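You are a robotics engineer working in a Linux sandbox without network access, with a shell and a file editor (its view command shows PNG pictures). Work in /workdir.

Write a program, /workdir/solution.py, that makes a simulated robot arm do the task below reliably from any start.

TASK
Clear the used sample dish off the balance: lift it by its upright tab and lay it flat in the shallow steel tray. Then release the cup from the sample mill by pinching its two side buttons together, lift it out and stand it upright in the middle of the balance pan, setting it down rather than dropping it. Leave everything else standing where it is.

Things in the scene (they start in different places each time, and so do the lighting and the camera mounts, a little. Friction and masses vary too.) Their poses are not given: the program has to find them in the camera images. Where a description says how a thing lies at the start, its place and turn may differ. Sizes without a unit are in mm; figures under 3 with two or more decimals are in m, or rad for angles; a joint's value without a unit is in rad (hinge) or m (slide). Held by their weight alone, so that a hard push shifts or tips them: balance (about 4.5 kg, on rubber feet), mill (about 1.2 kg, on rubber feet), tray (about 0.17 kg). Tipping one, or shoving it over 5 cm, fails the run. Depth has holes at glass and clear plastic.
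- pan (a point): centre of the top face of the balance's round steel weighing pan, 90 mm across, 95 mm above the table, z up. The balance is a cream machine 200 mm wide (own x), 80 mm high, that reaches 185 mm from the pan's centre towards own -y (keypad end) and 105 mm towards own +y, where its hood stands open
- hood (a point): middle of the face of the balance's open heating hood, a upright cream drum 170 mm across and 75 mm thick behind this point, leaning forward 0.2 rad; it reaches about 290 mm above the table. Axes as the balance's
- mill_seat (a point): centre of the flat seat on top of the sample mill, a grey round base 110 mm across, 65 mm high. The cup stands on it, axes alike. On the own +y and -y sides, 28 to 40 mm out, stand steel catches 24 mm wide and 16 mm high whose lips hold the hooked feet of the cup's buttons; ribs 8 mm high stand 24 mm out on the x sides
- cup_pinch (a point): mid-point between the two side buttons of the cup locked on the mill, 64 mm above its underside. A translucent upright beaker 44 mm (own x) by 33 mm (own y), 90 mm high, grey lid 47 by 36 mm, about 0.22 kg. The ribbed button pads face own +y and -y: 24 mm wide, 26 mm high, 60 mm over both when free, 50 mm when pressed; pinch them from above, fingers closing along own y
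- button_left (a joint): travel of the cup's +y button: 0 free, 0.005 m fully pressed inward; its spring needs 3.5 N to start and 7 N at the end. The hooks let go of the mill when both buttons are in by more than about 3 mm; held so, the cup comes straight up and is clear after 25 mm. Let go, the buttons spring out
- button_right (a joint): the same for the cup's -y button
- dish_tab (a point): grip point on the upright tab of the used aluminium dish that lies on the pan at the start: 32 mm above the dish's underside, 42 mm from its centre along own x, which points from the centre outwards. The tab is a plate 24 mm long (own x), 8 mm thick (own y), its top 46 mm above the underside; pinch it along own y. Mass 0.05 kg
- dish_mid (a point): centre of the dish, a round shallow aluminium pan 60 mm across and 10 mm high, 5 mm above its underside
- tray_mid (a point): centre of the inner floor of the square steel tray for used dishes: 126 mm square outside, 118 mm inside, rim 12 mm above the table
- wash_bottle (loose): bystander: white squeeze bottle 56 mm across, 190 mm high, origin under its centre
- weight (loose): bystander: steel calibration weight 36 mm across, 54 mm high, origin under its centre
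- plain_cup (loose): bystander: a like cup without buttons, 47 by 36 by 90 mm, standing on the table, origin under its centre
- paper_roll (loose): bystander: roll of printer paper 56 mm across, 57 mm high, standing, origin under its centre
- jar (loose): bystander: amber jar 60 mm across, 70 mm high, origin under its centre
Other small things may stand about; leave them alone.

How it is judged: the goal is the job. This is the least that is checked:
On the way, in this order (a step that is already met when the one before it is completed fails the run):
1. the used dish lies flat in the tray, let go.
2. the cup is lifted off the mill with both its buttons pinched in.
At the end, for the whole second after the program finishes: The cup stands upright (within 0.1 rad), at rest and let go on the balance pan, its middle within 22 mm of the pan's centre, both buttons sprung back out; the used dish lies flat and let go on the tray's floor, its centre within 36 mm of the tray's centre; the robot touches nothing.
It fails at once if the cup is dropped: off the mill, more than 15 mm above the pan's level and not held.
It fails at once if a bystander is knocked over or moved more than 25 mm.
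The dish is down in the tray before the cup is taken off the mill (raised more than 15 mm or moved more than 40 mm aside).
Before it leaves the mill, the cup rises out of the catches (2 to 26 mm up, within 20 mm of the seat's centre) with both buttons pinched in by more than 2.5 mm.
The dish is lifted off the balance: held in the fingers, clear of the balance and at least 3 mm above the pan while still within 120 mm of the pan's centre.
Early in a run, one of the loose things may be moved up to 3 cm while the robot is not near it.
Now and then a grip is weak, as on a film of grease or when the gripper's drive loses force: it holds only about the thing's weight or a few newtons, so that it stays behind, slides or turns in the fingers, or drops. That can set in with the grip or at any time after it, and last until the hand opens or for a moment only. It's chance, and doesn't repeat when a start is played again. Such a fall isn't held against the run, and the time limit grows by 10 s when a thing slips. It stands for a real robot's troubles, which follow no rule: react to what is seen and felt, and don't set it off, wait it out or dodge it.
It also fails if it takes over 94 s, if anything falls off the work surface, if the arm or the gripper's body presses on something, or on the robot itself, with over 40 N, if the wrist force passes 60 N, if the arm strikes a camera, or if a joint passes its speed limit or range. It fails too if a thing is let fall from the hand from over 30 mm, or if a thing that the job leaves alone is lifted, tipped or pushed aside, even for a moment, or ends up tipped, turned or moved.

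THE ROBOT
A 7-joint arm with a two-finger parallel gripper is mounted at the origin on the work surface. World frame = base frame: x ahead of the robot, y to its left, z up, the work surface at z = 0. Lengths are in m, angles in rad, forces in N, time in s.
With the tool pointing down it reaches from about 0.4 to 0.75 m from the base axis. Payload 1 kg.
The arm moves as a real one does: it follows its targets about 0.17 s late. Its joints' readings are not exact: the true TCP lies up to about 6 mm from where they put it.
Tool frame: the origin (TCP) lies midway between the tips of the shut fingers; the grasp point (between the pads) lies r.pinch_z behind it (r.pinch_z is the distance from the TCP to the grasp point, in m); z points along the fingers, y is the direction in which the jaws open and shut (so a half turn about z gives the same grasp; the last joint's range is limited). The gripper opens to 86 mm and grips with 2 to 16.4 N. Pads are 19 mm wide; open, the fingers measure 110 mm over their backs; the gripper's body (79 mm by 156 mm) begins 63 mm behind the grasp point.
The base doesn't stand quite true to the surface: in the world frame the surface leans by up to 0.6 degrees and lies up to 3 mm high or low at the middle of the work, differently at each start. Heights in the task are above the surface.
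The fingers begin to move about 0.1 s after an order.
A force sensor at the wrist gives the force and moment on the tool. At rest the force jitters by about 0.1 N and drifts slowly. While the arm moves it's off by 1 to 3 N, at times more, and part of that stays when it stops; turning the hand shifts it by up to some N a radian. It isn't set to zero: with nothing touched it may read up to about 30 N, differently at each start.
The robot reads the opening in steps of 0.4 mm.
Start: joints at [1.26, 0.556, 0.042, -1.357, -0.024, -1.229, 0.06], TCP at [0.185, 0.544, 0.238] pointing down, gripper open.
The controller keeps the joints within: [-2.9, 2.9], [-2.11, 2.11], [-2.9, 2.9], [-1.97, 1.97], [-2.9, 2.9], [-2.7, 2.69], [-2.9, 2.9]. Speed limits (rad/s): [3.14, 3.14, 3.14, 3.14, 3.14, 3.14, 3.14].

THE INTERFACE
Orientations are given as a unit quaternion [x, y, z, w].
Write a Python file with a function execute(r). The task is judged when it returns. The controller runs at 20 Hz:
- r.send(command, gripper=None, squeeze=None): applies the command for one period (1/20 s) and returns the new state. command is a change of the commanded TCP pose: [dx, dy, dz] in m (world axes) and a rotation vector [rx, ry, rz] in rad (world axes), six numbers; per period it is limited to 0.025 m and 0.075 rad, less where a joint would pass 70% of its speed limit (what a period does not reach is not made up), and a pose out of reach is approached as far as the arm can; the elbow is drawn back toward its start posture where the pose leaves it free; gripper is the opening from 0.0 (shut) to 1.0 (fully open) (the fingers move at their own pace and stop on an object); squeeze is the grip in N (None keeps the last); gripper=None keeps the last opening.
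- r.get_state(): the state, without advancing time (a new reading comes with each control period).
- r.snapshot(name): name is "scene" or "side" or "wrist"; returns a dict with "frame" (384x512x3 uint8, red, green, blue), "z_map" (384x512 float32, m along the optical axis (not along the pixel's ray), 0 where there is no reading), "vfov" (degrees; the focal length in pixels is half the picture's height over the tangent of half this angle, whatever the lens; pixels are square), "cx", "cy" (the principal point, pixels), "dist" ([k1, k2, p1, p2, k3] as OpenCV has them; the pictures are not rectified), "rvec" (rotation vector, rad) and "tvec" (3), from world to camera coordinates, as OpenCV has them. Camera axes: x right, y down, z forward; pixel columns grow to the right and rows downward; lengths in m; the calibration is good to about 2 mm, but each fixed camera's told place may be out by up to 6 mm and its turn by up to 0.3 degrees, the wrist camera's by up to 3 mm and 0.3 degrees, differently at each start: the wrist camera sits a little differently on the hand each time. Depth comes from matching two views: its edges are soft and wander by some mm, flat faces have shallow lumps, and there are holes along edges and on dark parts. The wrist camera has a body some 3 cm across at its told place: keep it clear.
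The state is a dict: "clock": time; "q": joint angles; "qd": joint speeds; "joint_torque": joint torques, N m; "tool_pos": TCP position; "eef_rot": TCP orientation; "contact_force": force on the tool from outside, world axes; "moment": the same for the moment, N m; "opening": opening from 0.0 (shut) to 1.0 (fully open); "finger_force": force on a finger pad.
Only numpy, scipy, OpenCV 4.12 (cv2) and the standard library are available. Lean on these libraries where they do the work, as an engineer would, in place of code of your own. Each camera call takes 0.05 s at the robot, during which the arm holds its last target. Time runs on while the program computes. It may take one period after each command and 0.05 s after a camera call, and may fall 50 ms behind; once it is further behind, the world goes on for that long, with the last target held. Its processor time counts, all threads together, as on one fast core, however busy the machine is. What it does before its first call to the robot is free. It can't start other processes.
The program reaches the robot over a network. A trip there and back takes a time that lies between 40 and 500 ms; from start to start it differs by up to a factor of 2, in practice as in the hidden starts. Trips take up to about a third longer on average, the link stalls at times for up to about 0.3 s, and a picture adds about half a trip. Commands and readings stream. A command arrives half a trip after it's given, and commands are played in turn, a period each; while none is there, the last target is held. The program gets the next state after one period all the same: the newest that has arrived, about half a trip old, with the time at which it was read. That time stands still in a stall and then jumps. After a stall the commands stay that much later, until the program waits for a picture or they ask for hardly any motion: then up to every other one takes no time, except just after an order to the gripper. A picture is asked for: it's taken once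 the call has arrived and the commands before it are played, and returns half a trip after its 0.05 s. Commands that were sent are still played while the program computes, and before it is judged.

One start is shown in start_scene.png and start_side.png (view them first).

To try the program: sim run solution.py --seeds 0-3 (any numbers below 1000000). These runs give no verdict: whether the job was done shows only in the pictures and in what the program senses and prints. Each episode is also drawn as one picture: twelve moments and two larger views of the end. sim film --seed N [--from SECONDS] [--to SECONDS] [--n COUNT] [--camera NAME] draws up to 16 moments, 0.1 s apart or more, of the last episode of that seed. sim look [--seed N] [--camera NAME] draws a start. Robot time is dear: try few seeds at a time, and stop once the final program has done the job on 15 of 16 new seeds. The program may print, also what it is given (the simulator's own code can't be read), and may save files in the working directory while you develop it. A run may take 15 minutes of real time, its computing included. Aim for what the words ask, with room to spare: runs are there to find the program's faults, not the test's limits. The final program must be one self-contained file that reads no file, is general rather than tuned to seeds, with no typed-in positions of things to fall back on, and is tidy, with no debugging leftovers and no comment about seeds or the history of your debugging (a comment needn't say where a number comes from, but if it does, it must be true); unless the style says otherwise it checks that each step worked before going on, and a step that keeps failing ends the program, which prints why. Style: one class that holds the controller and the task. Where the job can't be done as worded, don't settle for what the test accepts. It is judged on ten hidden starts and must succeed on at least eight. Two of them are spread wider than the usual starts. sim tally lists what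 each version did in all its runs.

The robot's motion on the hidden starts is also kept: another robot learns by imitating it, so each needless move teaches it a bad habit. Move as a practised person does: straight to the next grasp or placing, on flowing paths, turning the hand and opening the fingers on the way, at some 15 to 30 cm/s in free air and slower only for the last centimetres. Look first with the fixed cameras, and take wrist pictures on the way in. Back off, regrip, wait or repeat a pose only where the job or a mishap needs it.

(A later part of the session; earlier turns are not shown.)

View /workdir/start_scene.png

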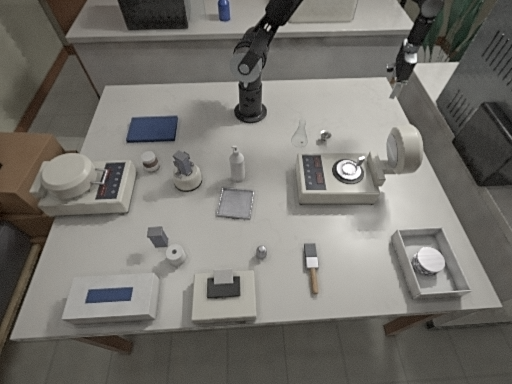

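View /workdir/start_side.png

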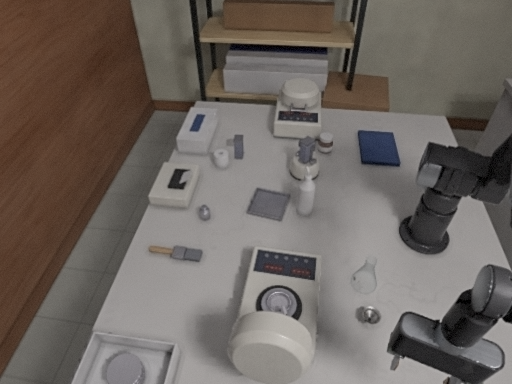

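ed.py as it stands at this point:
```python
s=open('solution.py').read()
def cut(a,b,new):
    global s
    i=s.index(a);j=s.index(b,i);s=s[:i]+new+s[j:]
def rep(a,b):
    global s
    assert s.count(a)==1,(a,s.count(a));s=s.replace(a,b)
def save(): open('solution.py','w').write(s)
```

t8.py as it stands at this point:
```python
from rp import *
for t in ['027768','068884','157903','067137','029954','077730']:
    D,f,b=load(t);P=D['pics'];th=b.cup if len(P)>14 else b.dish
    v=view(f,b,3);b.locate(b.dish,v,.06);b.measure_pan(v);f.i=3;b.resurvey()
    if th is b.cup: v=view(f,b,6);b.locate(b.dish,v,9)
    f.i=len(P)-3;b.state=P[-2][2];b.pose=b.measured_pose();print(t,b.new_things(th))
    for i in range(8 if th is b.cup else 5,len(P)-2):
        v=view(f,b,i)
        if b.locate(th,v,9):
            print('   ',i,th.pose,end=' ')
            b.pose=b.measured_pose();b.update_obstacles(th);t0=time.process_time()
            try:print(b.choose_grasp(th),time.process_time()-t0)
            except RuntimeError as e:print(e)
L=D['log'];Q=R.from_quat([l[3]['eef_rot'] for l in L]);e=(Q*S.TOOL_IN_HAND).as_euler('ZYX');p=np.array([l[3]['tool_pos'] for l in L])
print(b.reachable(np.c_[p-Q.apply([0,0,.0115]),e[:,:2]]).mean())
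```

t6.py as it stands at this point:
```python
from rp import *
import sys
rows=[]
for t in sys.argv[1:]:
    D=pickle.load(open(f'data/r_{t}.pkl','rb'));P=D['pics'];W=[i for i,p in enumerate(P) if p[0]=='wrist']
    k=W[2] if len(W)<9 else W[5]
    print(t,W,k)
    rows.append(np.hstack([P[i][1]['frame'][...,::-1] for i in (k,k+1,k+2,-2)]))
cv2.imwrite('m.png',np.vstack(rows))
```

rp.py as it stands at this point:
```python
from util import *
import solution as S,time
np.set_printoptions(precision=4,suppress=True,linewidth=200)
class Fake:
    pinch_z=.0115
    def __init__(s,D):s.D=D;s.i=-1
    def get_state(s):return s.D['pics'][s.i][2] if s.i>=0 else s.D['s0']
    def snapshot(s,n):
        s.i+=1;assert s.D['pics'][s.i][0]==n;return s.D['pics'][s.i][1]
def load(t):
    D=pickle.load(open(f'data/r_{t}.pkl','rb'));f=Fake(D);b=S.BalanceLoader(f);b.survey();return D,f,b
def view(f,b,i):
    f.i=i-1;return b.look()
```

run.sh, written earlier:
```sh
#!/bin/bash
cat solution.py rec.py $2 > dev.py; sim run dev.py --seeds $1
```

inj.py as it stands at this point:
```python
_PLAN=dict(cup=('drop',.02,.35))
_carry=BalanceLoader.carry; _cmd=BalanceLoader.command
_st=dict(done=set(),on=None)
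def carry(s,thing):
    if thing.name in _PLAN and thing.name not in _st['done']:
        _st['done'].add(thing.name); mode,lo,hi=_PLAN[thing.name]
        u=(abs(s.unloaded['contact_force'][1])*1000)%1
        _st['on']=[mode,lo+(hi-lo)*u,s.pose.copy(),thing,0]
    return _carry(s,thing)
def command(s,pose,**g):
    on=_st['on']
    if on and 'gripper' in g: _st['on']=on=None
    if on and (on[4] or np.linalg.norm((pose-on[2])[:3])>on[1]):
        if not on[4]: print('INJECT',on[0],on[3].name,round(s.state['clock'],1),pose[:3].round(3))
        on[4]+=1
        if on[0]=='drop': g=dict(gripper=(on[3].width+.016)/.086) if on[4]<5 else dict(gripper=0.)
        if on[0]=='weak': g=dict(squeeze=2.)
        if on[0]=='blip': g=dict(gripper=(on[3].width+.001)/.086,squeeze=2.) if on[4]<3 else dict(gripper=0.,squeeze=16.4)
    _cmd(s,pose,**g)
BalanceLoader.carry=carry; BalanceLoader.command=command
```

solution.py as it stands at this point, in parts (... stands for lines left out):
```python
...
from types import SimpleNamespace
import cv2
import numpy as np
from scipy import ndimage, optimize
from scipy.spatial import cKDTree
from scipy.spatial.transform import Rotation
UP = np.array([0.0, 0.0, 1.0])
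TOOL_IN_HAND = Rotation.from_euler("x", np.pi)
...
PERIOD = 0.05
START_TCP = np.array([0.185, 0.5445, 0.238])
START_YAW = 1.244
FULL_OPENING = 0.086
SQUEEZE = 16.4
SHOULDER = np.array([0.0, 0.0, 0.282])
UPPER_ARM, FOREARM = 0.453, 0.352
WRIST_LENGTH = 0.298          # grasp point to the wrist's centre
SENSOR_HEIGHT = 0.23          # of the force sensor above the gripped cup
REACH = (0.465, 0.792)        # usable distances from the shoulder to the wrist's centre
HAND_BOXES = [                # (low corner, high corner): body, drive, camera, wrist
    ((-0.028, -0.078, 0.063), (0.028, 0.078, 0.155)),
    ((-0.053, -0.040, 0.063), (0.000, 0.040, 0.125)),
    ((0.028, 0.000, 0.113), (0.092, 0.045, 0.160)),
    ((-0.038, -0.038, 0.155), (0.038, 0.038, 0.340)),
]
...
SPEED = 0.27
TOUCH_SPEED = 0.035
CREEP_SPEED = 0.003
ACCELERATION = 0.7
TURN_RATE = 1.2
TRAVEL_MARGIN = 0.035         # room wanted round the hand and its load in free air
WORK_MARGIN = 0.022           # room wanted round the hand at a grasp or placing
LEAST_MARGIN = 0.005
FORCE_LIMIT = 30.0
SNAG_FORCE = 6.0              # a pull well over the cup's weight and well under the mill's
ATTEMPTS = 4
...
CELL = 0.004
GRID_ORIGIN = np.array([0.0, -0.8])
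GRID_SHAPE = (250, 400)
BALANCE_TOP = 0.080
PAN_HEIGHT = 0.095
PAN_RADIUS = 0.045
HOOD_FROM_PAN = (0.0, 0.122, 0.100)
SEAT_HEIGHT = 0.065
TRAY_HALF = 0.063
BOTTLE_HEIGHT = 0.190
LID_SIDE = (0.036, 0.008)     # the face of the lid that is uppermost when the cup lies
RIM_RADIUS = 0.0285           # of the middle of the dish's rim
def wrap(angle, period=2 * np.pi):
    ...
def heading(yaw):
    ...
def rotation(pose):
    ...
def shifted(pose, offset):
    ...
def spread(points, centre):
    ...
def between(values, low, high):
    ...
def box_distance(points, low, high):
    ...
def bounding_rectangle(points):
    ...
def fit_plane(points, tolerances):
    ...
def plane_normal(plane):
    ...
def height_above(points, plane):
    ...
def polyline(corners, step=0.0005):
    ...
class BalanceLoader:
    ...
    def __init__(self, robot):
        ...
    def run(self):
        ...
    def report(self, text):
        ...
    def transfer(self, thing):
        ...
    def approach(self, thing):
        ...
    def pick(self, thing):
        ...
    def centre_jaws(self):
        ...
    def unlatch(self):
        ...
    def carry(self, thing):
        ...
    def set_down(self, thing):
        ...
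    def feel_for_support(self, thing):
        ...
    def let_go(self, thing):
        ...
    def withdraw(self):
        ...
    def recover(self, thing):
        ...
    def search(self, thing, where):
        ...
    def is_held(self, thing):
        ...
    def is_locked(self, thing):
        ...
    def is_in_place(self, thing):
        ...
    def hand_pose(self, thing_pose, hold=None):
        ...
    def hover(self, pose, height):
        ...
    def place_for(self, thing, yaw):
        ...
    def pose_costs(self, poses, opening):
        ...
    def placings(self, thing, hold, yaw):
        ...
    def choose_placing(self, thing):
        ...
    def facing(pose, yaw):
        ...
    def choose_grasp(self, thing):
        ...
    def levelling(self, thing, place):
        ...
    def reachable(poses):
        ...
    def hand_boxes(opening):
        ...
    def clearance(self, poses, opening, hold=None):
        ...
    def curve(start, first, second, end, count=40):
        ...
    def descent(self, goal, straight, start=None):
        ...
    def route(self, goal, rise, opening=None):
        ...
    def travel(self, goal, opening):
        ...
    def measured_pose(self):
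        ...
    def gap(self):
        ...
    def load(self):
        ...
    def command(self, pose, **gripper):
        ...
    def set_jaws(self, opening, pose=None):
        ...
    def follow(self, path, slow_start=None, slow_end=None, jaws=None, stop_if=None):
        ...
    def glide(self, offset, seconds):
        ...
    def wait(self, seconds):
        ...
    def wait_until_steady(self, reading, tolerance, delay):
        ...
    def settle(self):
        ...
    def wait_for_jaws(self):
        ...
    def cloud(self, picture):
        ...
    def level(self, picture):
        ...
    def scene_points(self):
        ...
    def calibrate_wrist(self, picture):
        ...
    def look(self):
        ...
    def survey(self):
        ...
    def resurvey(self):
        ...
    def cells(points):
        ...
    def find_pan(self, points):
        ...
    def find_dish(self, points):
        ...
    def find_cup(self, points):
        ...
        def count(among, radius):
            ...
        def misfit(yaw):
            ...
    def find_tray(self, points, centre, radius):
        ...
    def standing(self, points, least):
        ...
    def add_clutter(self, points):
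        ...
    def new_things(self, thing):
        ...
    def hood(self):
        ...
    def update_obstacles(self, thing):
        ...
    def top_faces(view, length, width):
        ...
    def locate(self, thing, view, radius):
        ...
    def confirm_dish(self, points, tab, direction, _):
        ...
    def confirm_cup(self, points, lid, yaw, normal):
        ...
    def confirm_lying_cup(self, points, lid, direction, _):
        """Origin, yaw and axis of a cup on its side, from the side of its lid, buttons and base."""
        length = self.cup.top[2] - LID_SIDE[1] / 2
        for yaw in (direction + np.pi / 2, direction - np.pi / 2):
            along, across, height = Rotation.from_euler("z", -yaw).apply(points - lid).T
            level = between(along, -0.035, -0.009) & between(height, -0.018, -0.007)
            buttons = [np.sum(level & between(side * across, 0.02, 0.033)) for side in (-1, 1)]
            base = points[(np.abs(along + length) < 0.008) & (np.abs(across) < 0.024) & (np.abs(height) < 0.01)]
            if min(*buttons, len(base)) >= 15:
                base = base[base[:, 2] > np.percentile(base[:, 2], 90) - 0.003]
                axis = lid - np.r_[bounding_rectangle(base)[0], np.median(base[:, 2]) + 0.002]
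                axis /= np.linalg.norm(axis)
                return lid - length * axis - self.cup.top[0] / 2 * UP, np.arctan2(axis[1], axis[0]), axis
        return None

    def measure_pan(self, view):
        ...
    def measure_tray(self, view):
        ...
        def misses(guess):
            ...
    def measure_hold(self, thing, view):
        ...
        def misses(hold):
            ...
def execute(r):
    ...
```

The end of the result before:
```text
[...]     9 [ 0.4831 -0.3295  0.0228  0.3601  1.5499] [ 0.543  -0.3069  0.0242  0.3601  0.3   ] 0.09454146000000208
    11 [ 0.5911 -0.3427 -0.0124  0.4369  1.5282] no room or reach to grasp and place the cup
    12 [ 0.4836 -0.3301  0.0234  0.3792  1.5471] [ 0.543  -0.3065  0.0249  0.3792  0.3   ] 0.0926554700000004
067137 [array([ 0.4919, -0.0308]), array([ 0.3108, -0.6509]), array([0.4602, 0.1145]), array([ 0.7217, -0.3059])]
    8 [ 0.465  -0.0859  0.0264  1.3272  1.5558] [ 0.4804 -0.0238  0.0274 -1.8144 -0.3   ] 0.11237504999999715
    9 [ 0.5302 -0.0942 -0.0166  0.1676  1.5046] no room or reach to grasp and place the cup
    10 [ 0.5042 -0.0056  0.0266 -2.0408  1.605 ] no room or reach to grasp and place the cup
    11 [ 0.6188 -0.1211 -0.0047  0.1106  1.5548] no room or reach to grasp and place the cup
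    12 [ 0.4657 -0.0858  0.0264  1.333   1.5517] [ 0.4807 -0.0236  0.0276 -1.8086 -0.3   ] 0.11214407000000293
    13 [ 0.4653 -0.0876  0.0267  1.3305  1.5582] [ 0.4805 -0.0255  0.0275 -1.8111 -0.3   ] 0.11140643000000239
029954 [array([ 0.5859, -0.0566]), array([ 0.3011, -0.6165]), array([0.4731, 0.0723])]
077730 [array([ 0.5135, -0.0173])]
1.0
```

```bash
cd /workdir; python3 - <<'E'
from ed import *
cut("            level = between(along, -0.035","                base = base[",'''            outer = between(np.abs(across), 0.026, 0.032) & between(height, -0.015, -0.009)
            buttons = [np.sum(outer & between(along, -0.035, -0.009) & (side * across > 0)) for side in (-1, 1)]
            legs = np.sum(outer & between(along, -0.072, -0.046))
            # The translucent body gives no depth.
            body = np.sum(between(along, -0.07, -0.015) & (np.abs(across) < 0.01) & (height > -0.03))
            base = points[(np.abs(along + length) < 0.008) & (np.abs(across) < 0.024) & (np.abs(height) < 0.01)]
            if min(*buttons, len(base)) >= 15 and sum(buttons) > 2 * (legs + body):
''')
save()
E
python3 t8.py; source inj.sh; inj "dict(cup=('drop',.02,.35))"; ./run.sh 15-20 inj.py | grep -v drawn
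```

```text
027768 [array([ 0.5652, -0.2946]), array([ 0.3122, -0.6044]), array([ 0.3504, -0.3013]), array([0.3577, 0.2405]), array([ 0.4017, -0.0931])]
    8 [ 0.5249 -0.2557  0.02   -0.8763  1.5623] [ 0.5659 -0.3048  0.0206 -0.8763  0.2   ] 0.03370444100000025
    10 [ 0.524  -0.2568  0.0201 -0.859   1.5584] [ 0.5658 -0.3052  0.0209 -0.859   0.2   ] 0.06709520999999974
    11 [ 0.5242 -0.2554  0.0197 -0.8671  1.5562] [ 0.5656 -0.3042  0.0206 -0.8671  0.2   ] 0.04506715999999944
068884 [array([0.7141, 0.1041]), array([0.6842, 0.1466])]
    11 [0.7094 0.0641 0.0279 1.583  1.5644] [0.7087 0.1281 0.0283 1.583  0.2   ] 0.21191517000000104
157903 [array([ 0.5572, -0.2984]), array([ 0.3318, -0.5808]), array([0.4633, 0.3609]), array([0.5505, 0.081 ])]
    8 [ 0.4834 -0.3288  0.0226  0.3735  1.5445] [ 0.543  -0.3054  0.0243  0.3735  0.3   ] 0.05425167799999997
    9 [ 0.4831 -0.3295  0.0228  0.3601  1.5499] [ 0.543  -0.3069  0.0242  0.3601  0.3   ] 0.1079639109999988
    11 [ 0.4838 -0.3294  0.0221  0.3777  1.5458] [ 0.5433 -0.3058  0.0237  0.3777  0.3   ] 0.03976117099999854
    12 [ 0.4836 -0.3301  0.0234  0.3792  1.5471] [ 0.543  -0.3065  0.0249  0.3792  0.3   ] 0.12375257099999715
067137 [array([ 0.4919, -0.0308]), array([ 0.3108, -0.6509]), array([0.4602, 0.1145]), array([ 0.7217, -0.3059])]
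    8 [ 0.465  -0.0859  0.0264  1.3272  1.5558] [ 0.4804 -0.0238  0.0274 -1.8144 -0.3   ] 0.12135960000000168
    9 [ 0.4652 -0.0874  0.0262  1.3201  1.5562] [ 0.4811 -0.0254  0.0271 -1.8215 -0.3   ] 0.09837225100000069
    13 [ 0.4653 -0.0876  0.0267  1.3305  1.5582] [ 0.4805 -0.0255  0.0275 -1.8111 -0.3   ] 0.12662882000000053
029954 [array([ 0.5859, -0.0566]), array([ 0.3011, -0.6165]), array([0.4731, 0.0723])]
077730 [array([ 0.5135, -0.0173])]
1.0
seed 15: ran (22.26 s, 0.6 s of it while the program computed)
  peaks (forces smoothed over 0.04 s; joint_speed as a share of its limit): {'wrist_N': 8.56, 'joint_speed': 0.27}
  printed:
     11.3 s  the dish is in its place
    INJECT drop cup 17.8 [ 0.505 -0.118  0.202]
     18.4 s  the cup slipped out of the grip
     20.4 s  stopped: no room or reach to grasp and place the cup
    TAG 027768
seed 16: ran (35.83 s, 0.64 s of it while the program computed)
  peaks (forces smoothed over 0.04 s; joint_speed as a share of its limit): {'wrist_N': 6.32, 'joint_speed': 0.26}
  printed:
     11.6 s  the dish is in its place
    INJECT drop cup 18.3 [ 0.565 -0.003  0.207]
     19.0 s  the cup slipped out of the grip
     33.7 s  stopped: the cup is not to be found lying so that it can be gripped
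    TAG 068884
seed 17: ran (35.23 s, 0.63 s of it while the program computed)
  peaks (forces smoothed over 0.04 s; joint_speed as a share of its limit): {'wrist_N': 3.03, 'joint_speed': 0.53}
  printed:
     11.4 s  the dish is in its place
    INJECT drop cup 18.4 [ 0.527 -0.158  0.206]
     19.1 s  the cup slipped out of the grip
     31.7 s  the cup is in its place
     33.3 s  done
    TAG 157903
seed 18: ran (34.09 s, 0.83 s of it while the program computed)
  peaks (forces smoothed over 0.04 s; joint_speed as a share of its limit): {'wrist_N': 2.19, 'joint_speed': 0.45}
  printed:
     10.5 s  the dish is in its place
    INJECT drop cup 16.7 [ 0.473 -0.245  0.21 ]
     17.3 s  the cup slipped out of the grip
     32.3 s  stopped: the cup is not to be found lying so that it can be gripped
    TAG 067137
seed 19: ran (35.18 s, 0.45 s of it while the program computed)
  peaks (forces smoothed over 0.04 s; joint_speed as a share of its limit): {'wrist_N': 3.39, 'joint_speed': 0.5}
  printed:
     11.4 s  the dish is in its place
    INJECT drop cup 18.1 [ 0.476 -0.319  0.186]
     19.0 s  the cup slipped out of the grip
     31.6 s  the cup is in its place
     33.3 s  done
    TAG 050839
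seed 20: ran (20.1 s, 0.41 s of it while the program computed)
  peaks (forces smoothed over 0.04 s; joint_speed as a share of its limit): {'wrist_N': 3.58, 'joint_speed': 0.48}
  printed:
     10.5 s  the dish is in its place
    INJECT drop cup 15.9 [ 0.38  -0.336  0.179]
     16.6 s  the cup slipped out of the grip
     18.2 s  stopped: no room or reach to grasp and place the cup
    TAG 134097
6 run
```

```bash
cd /workdir; python3 t6.py 027768 068884 067137 134097
```

View /workdir/m.png

```bash
cd /workdir; sim film --seed 17 --from 19 --to 33 --n 12 --camera scene; cp $(ls -t pics/* | head -1) f.png
```

View /workdir/f.png

```text
027768 [2, 3, 5, 6, 7, 8] 5
068884 [2, 3, 5, 6, 7, 8, 10, 11, 12, 13, 14, 15, 16] 8
067137 [2, 3, 5, 6, 7, 8, 10, 11, 12, 13, 14, 15, 16] 8
134097 [2, 3, 5, 6, 7, 8] 5
```

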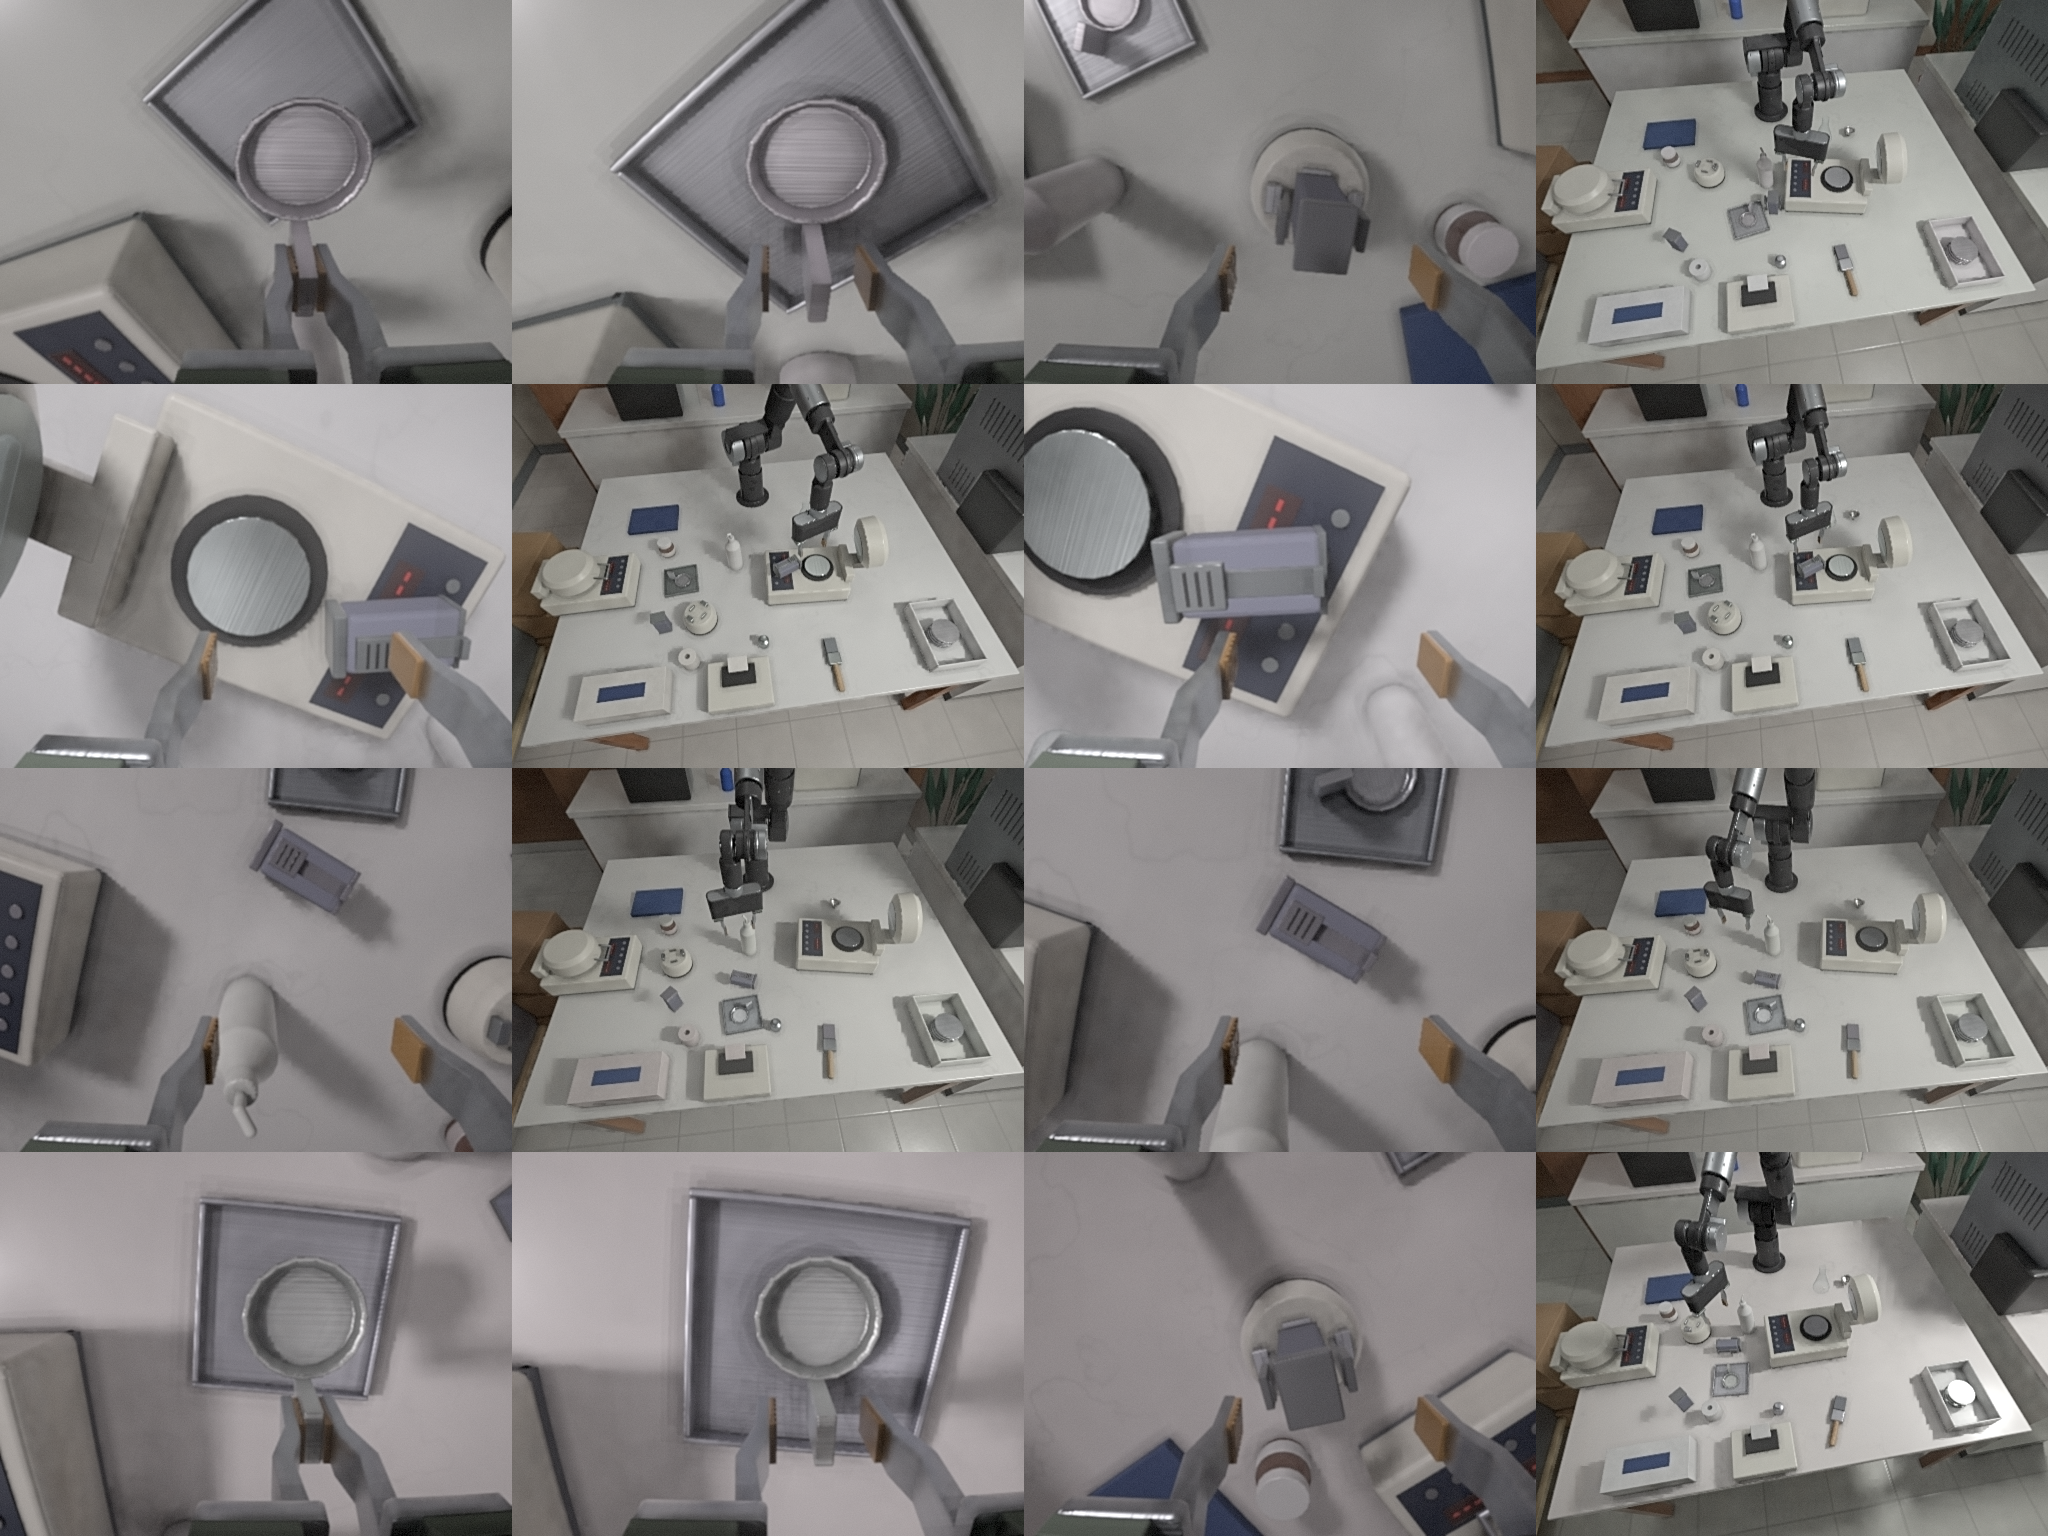

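```text
picture: /workdir/pics/part_0_17.png
```

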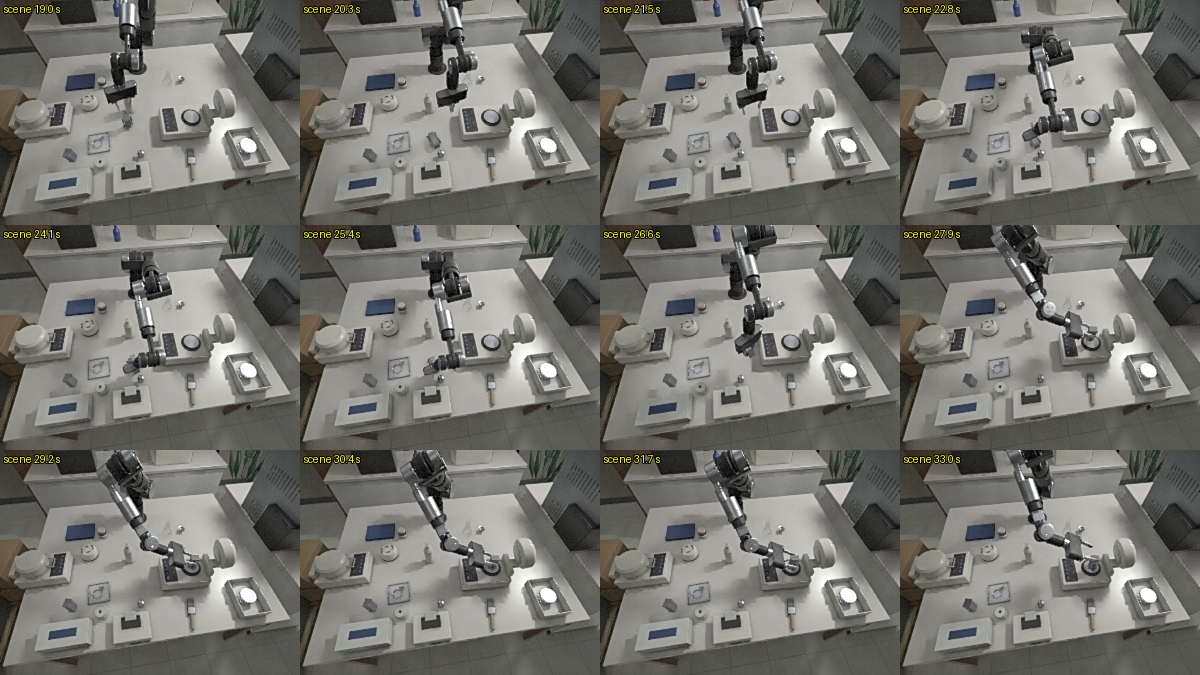

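```bash
cd /workdir; cat > t9.py <<'E'
from rp import *
ims=[]
for t in ['027768','134097']:
    D,f,b=load(t);P=D['pics'];th=b.cup
    v=view(f,b,3);b.locate(b.dish,v,.06);b.measure_pan(v);f.i=3;b.resurvey();v=view(f,b,6);b.locate(b.dish,v,9)
    v=view(f,b,8);print(b.locate(th,v,9),th.pose,th.tilt);b.update_obstacles(th);b.pose=b.measured_pose()
    for turn in (0,np.pi,np.pi/2):
        yaw=S.wrap(th.pose[3]+turn);seen=b.facing(th.pose,yaw);Ls=np.arange(-9,10,2)*.1
        ps=np.array([b.hand_pose(seen,(th,th.grip,L-seen[4])) for L in Ls]);print(turn,b.reachable(ps)*1,b.clearance(ps,.082),b.clearance(ps,.07))
    ims.append(P[8][1]['frame'][...,::-1])
cv2.imwrite('m.png',np.hstack(ims))
E
python3 t9.py
```

View /workdir/m.png

```text
True [ 0.5388 -0.0481 -0.0008  2.9829  0.    ] 0.013021222244726707
0 [0 0 0 0 0 0 0 0 0 0] [0. 0. 0. 0. 0. 0. 0. 0. 0. 0.] [0. 0. 0. 0. 0. 0. 0. 0. 0. 0.]
3.141592653589793 [0 0 0 0 1 1 1 1 1 1] [0. 0. 0. 0. 0. 0. 0. 0. 0. 0.] [0. 0. 0. 0. 0. 0. 0. 0. 0. 0.]
1.5707963267948966 [1 1 1 1 1 1 1 1 1 1] [0.     0.     0.0072 0.0208 0.0229 0.02   0.0194 0.0194 0.0192 0.0192] [0.     0.     0.0072 0.0208 0.0229 0.02   0.0194 0.0194 0.0192 0.0192]
True [ 0.4557 -0.2582  0.0257  1.456   1.5643] 1.5643087904122253
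0 [0 0 1 1 1 1 1 1 1 1] [0.0037 0.0186 0.023  0.0237 0.0101 0.     0.     0.     0.     0.    ] [0.0037 0.0186 0.0256 0.0237 0.0101 0.     0.     0.     0.     0.    ]
3.141592653589793 [0 0 1 1 1 1 1 1 1 1] [0.     0.     0.     0.     0.     0.0101 0.0235 0.023  0.0211 0.0123] [0.     0.     0.     0.     0.     0.0101 0.0235 0.0256 0.0232 0.0123]
1.5707963267948966 [0 0 0 0 0 0 0 0 0 0] [0.     0.     0.0002 0.0077 0.014  0.0159 0.014  0.0131 0.     0.    ] [0.     0.     0.0002 0.0077 0.0144 0.0164 0.0143 0.0133 0.     0.    ]
```

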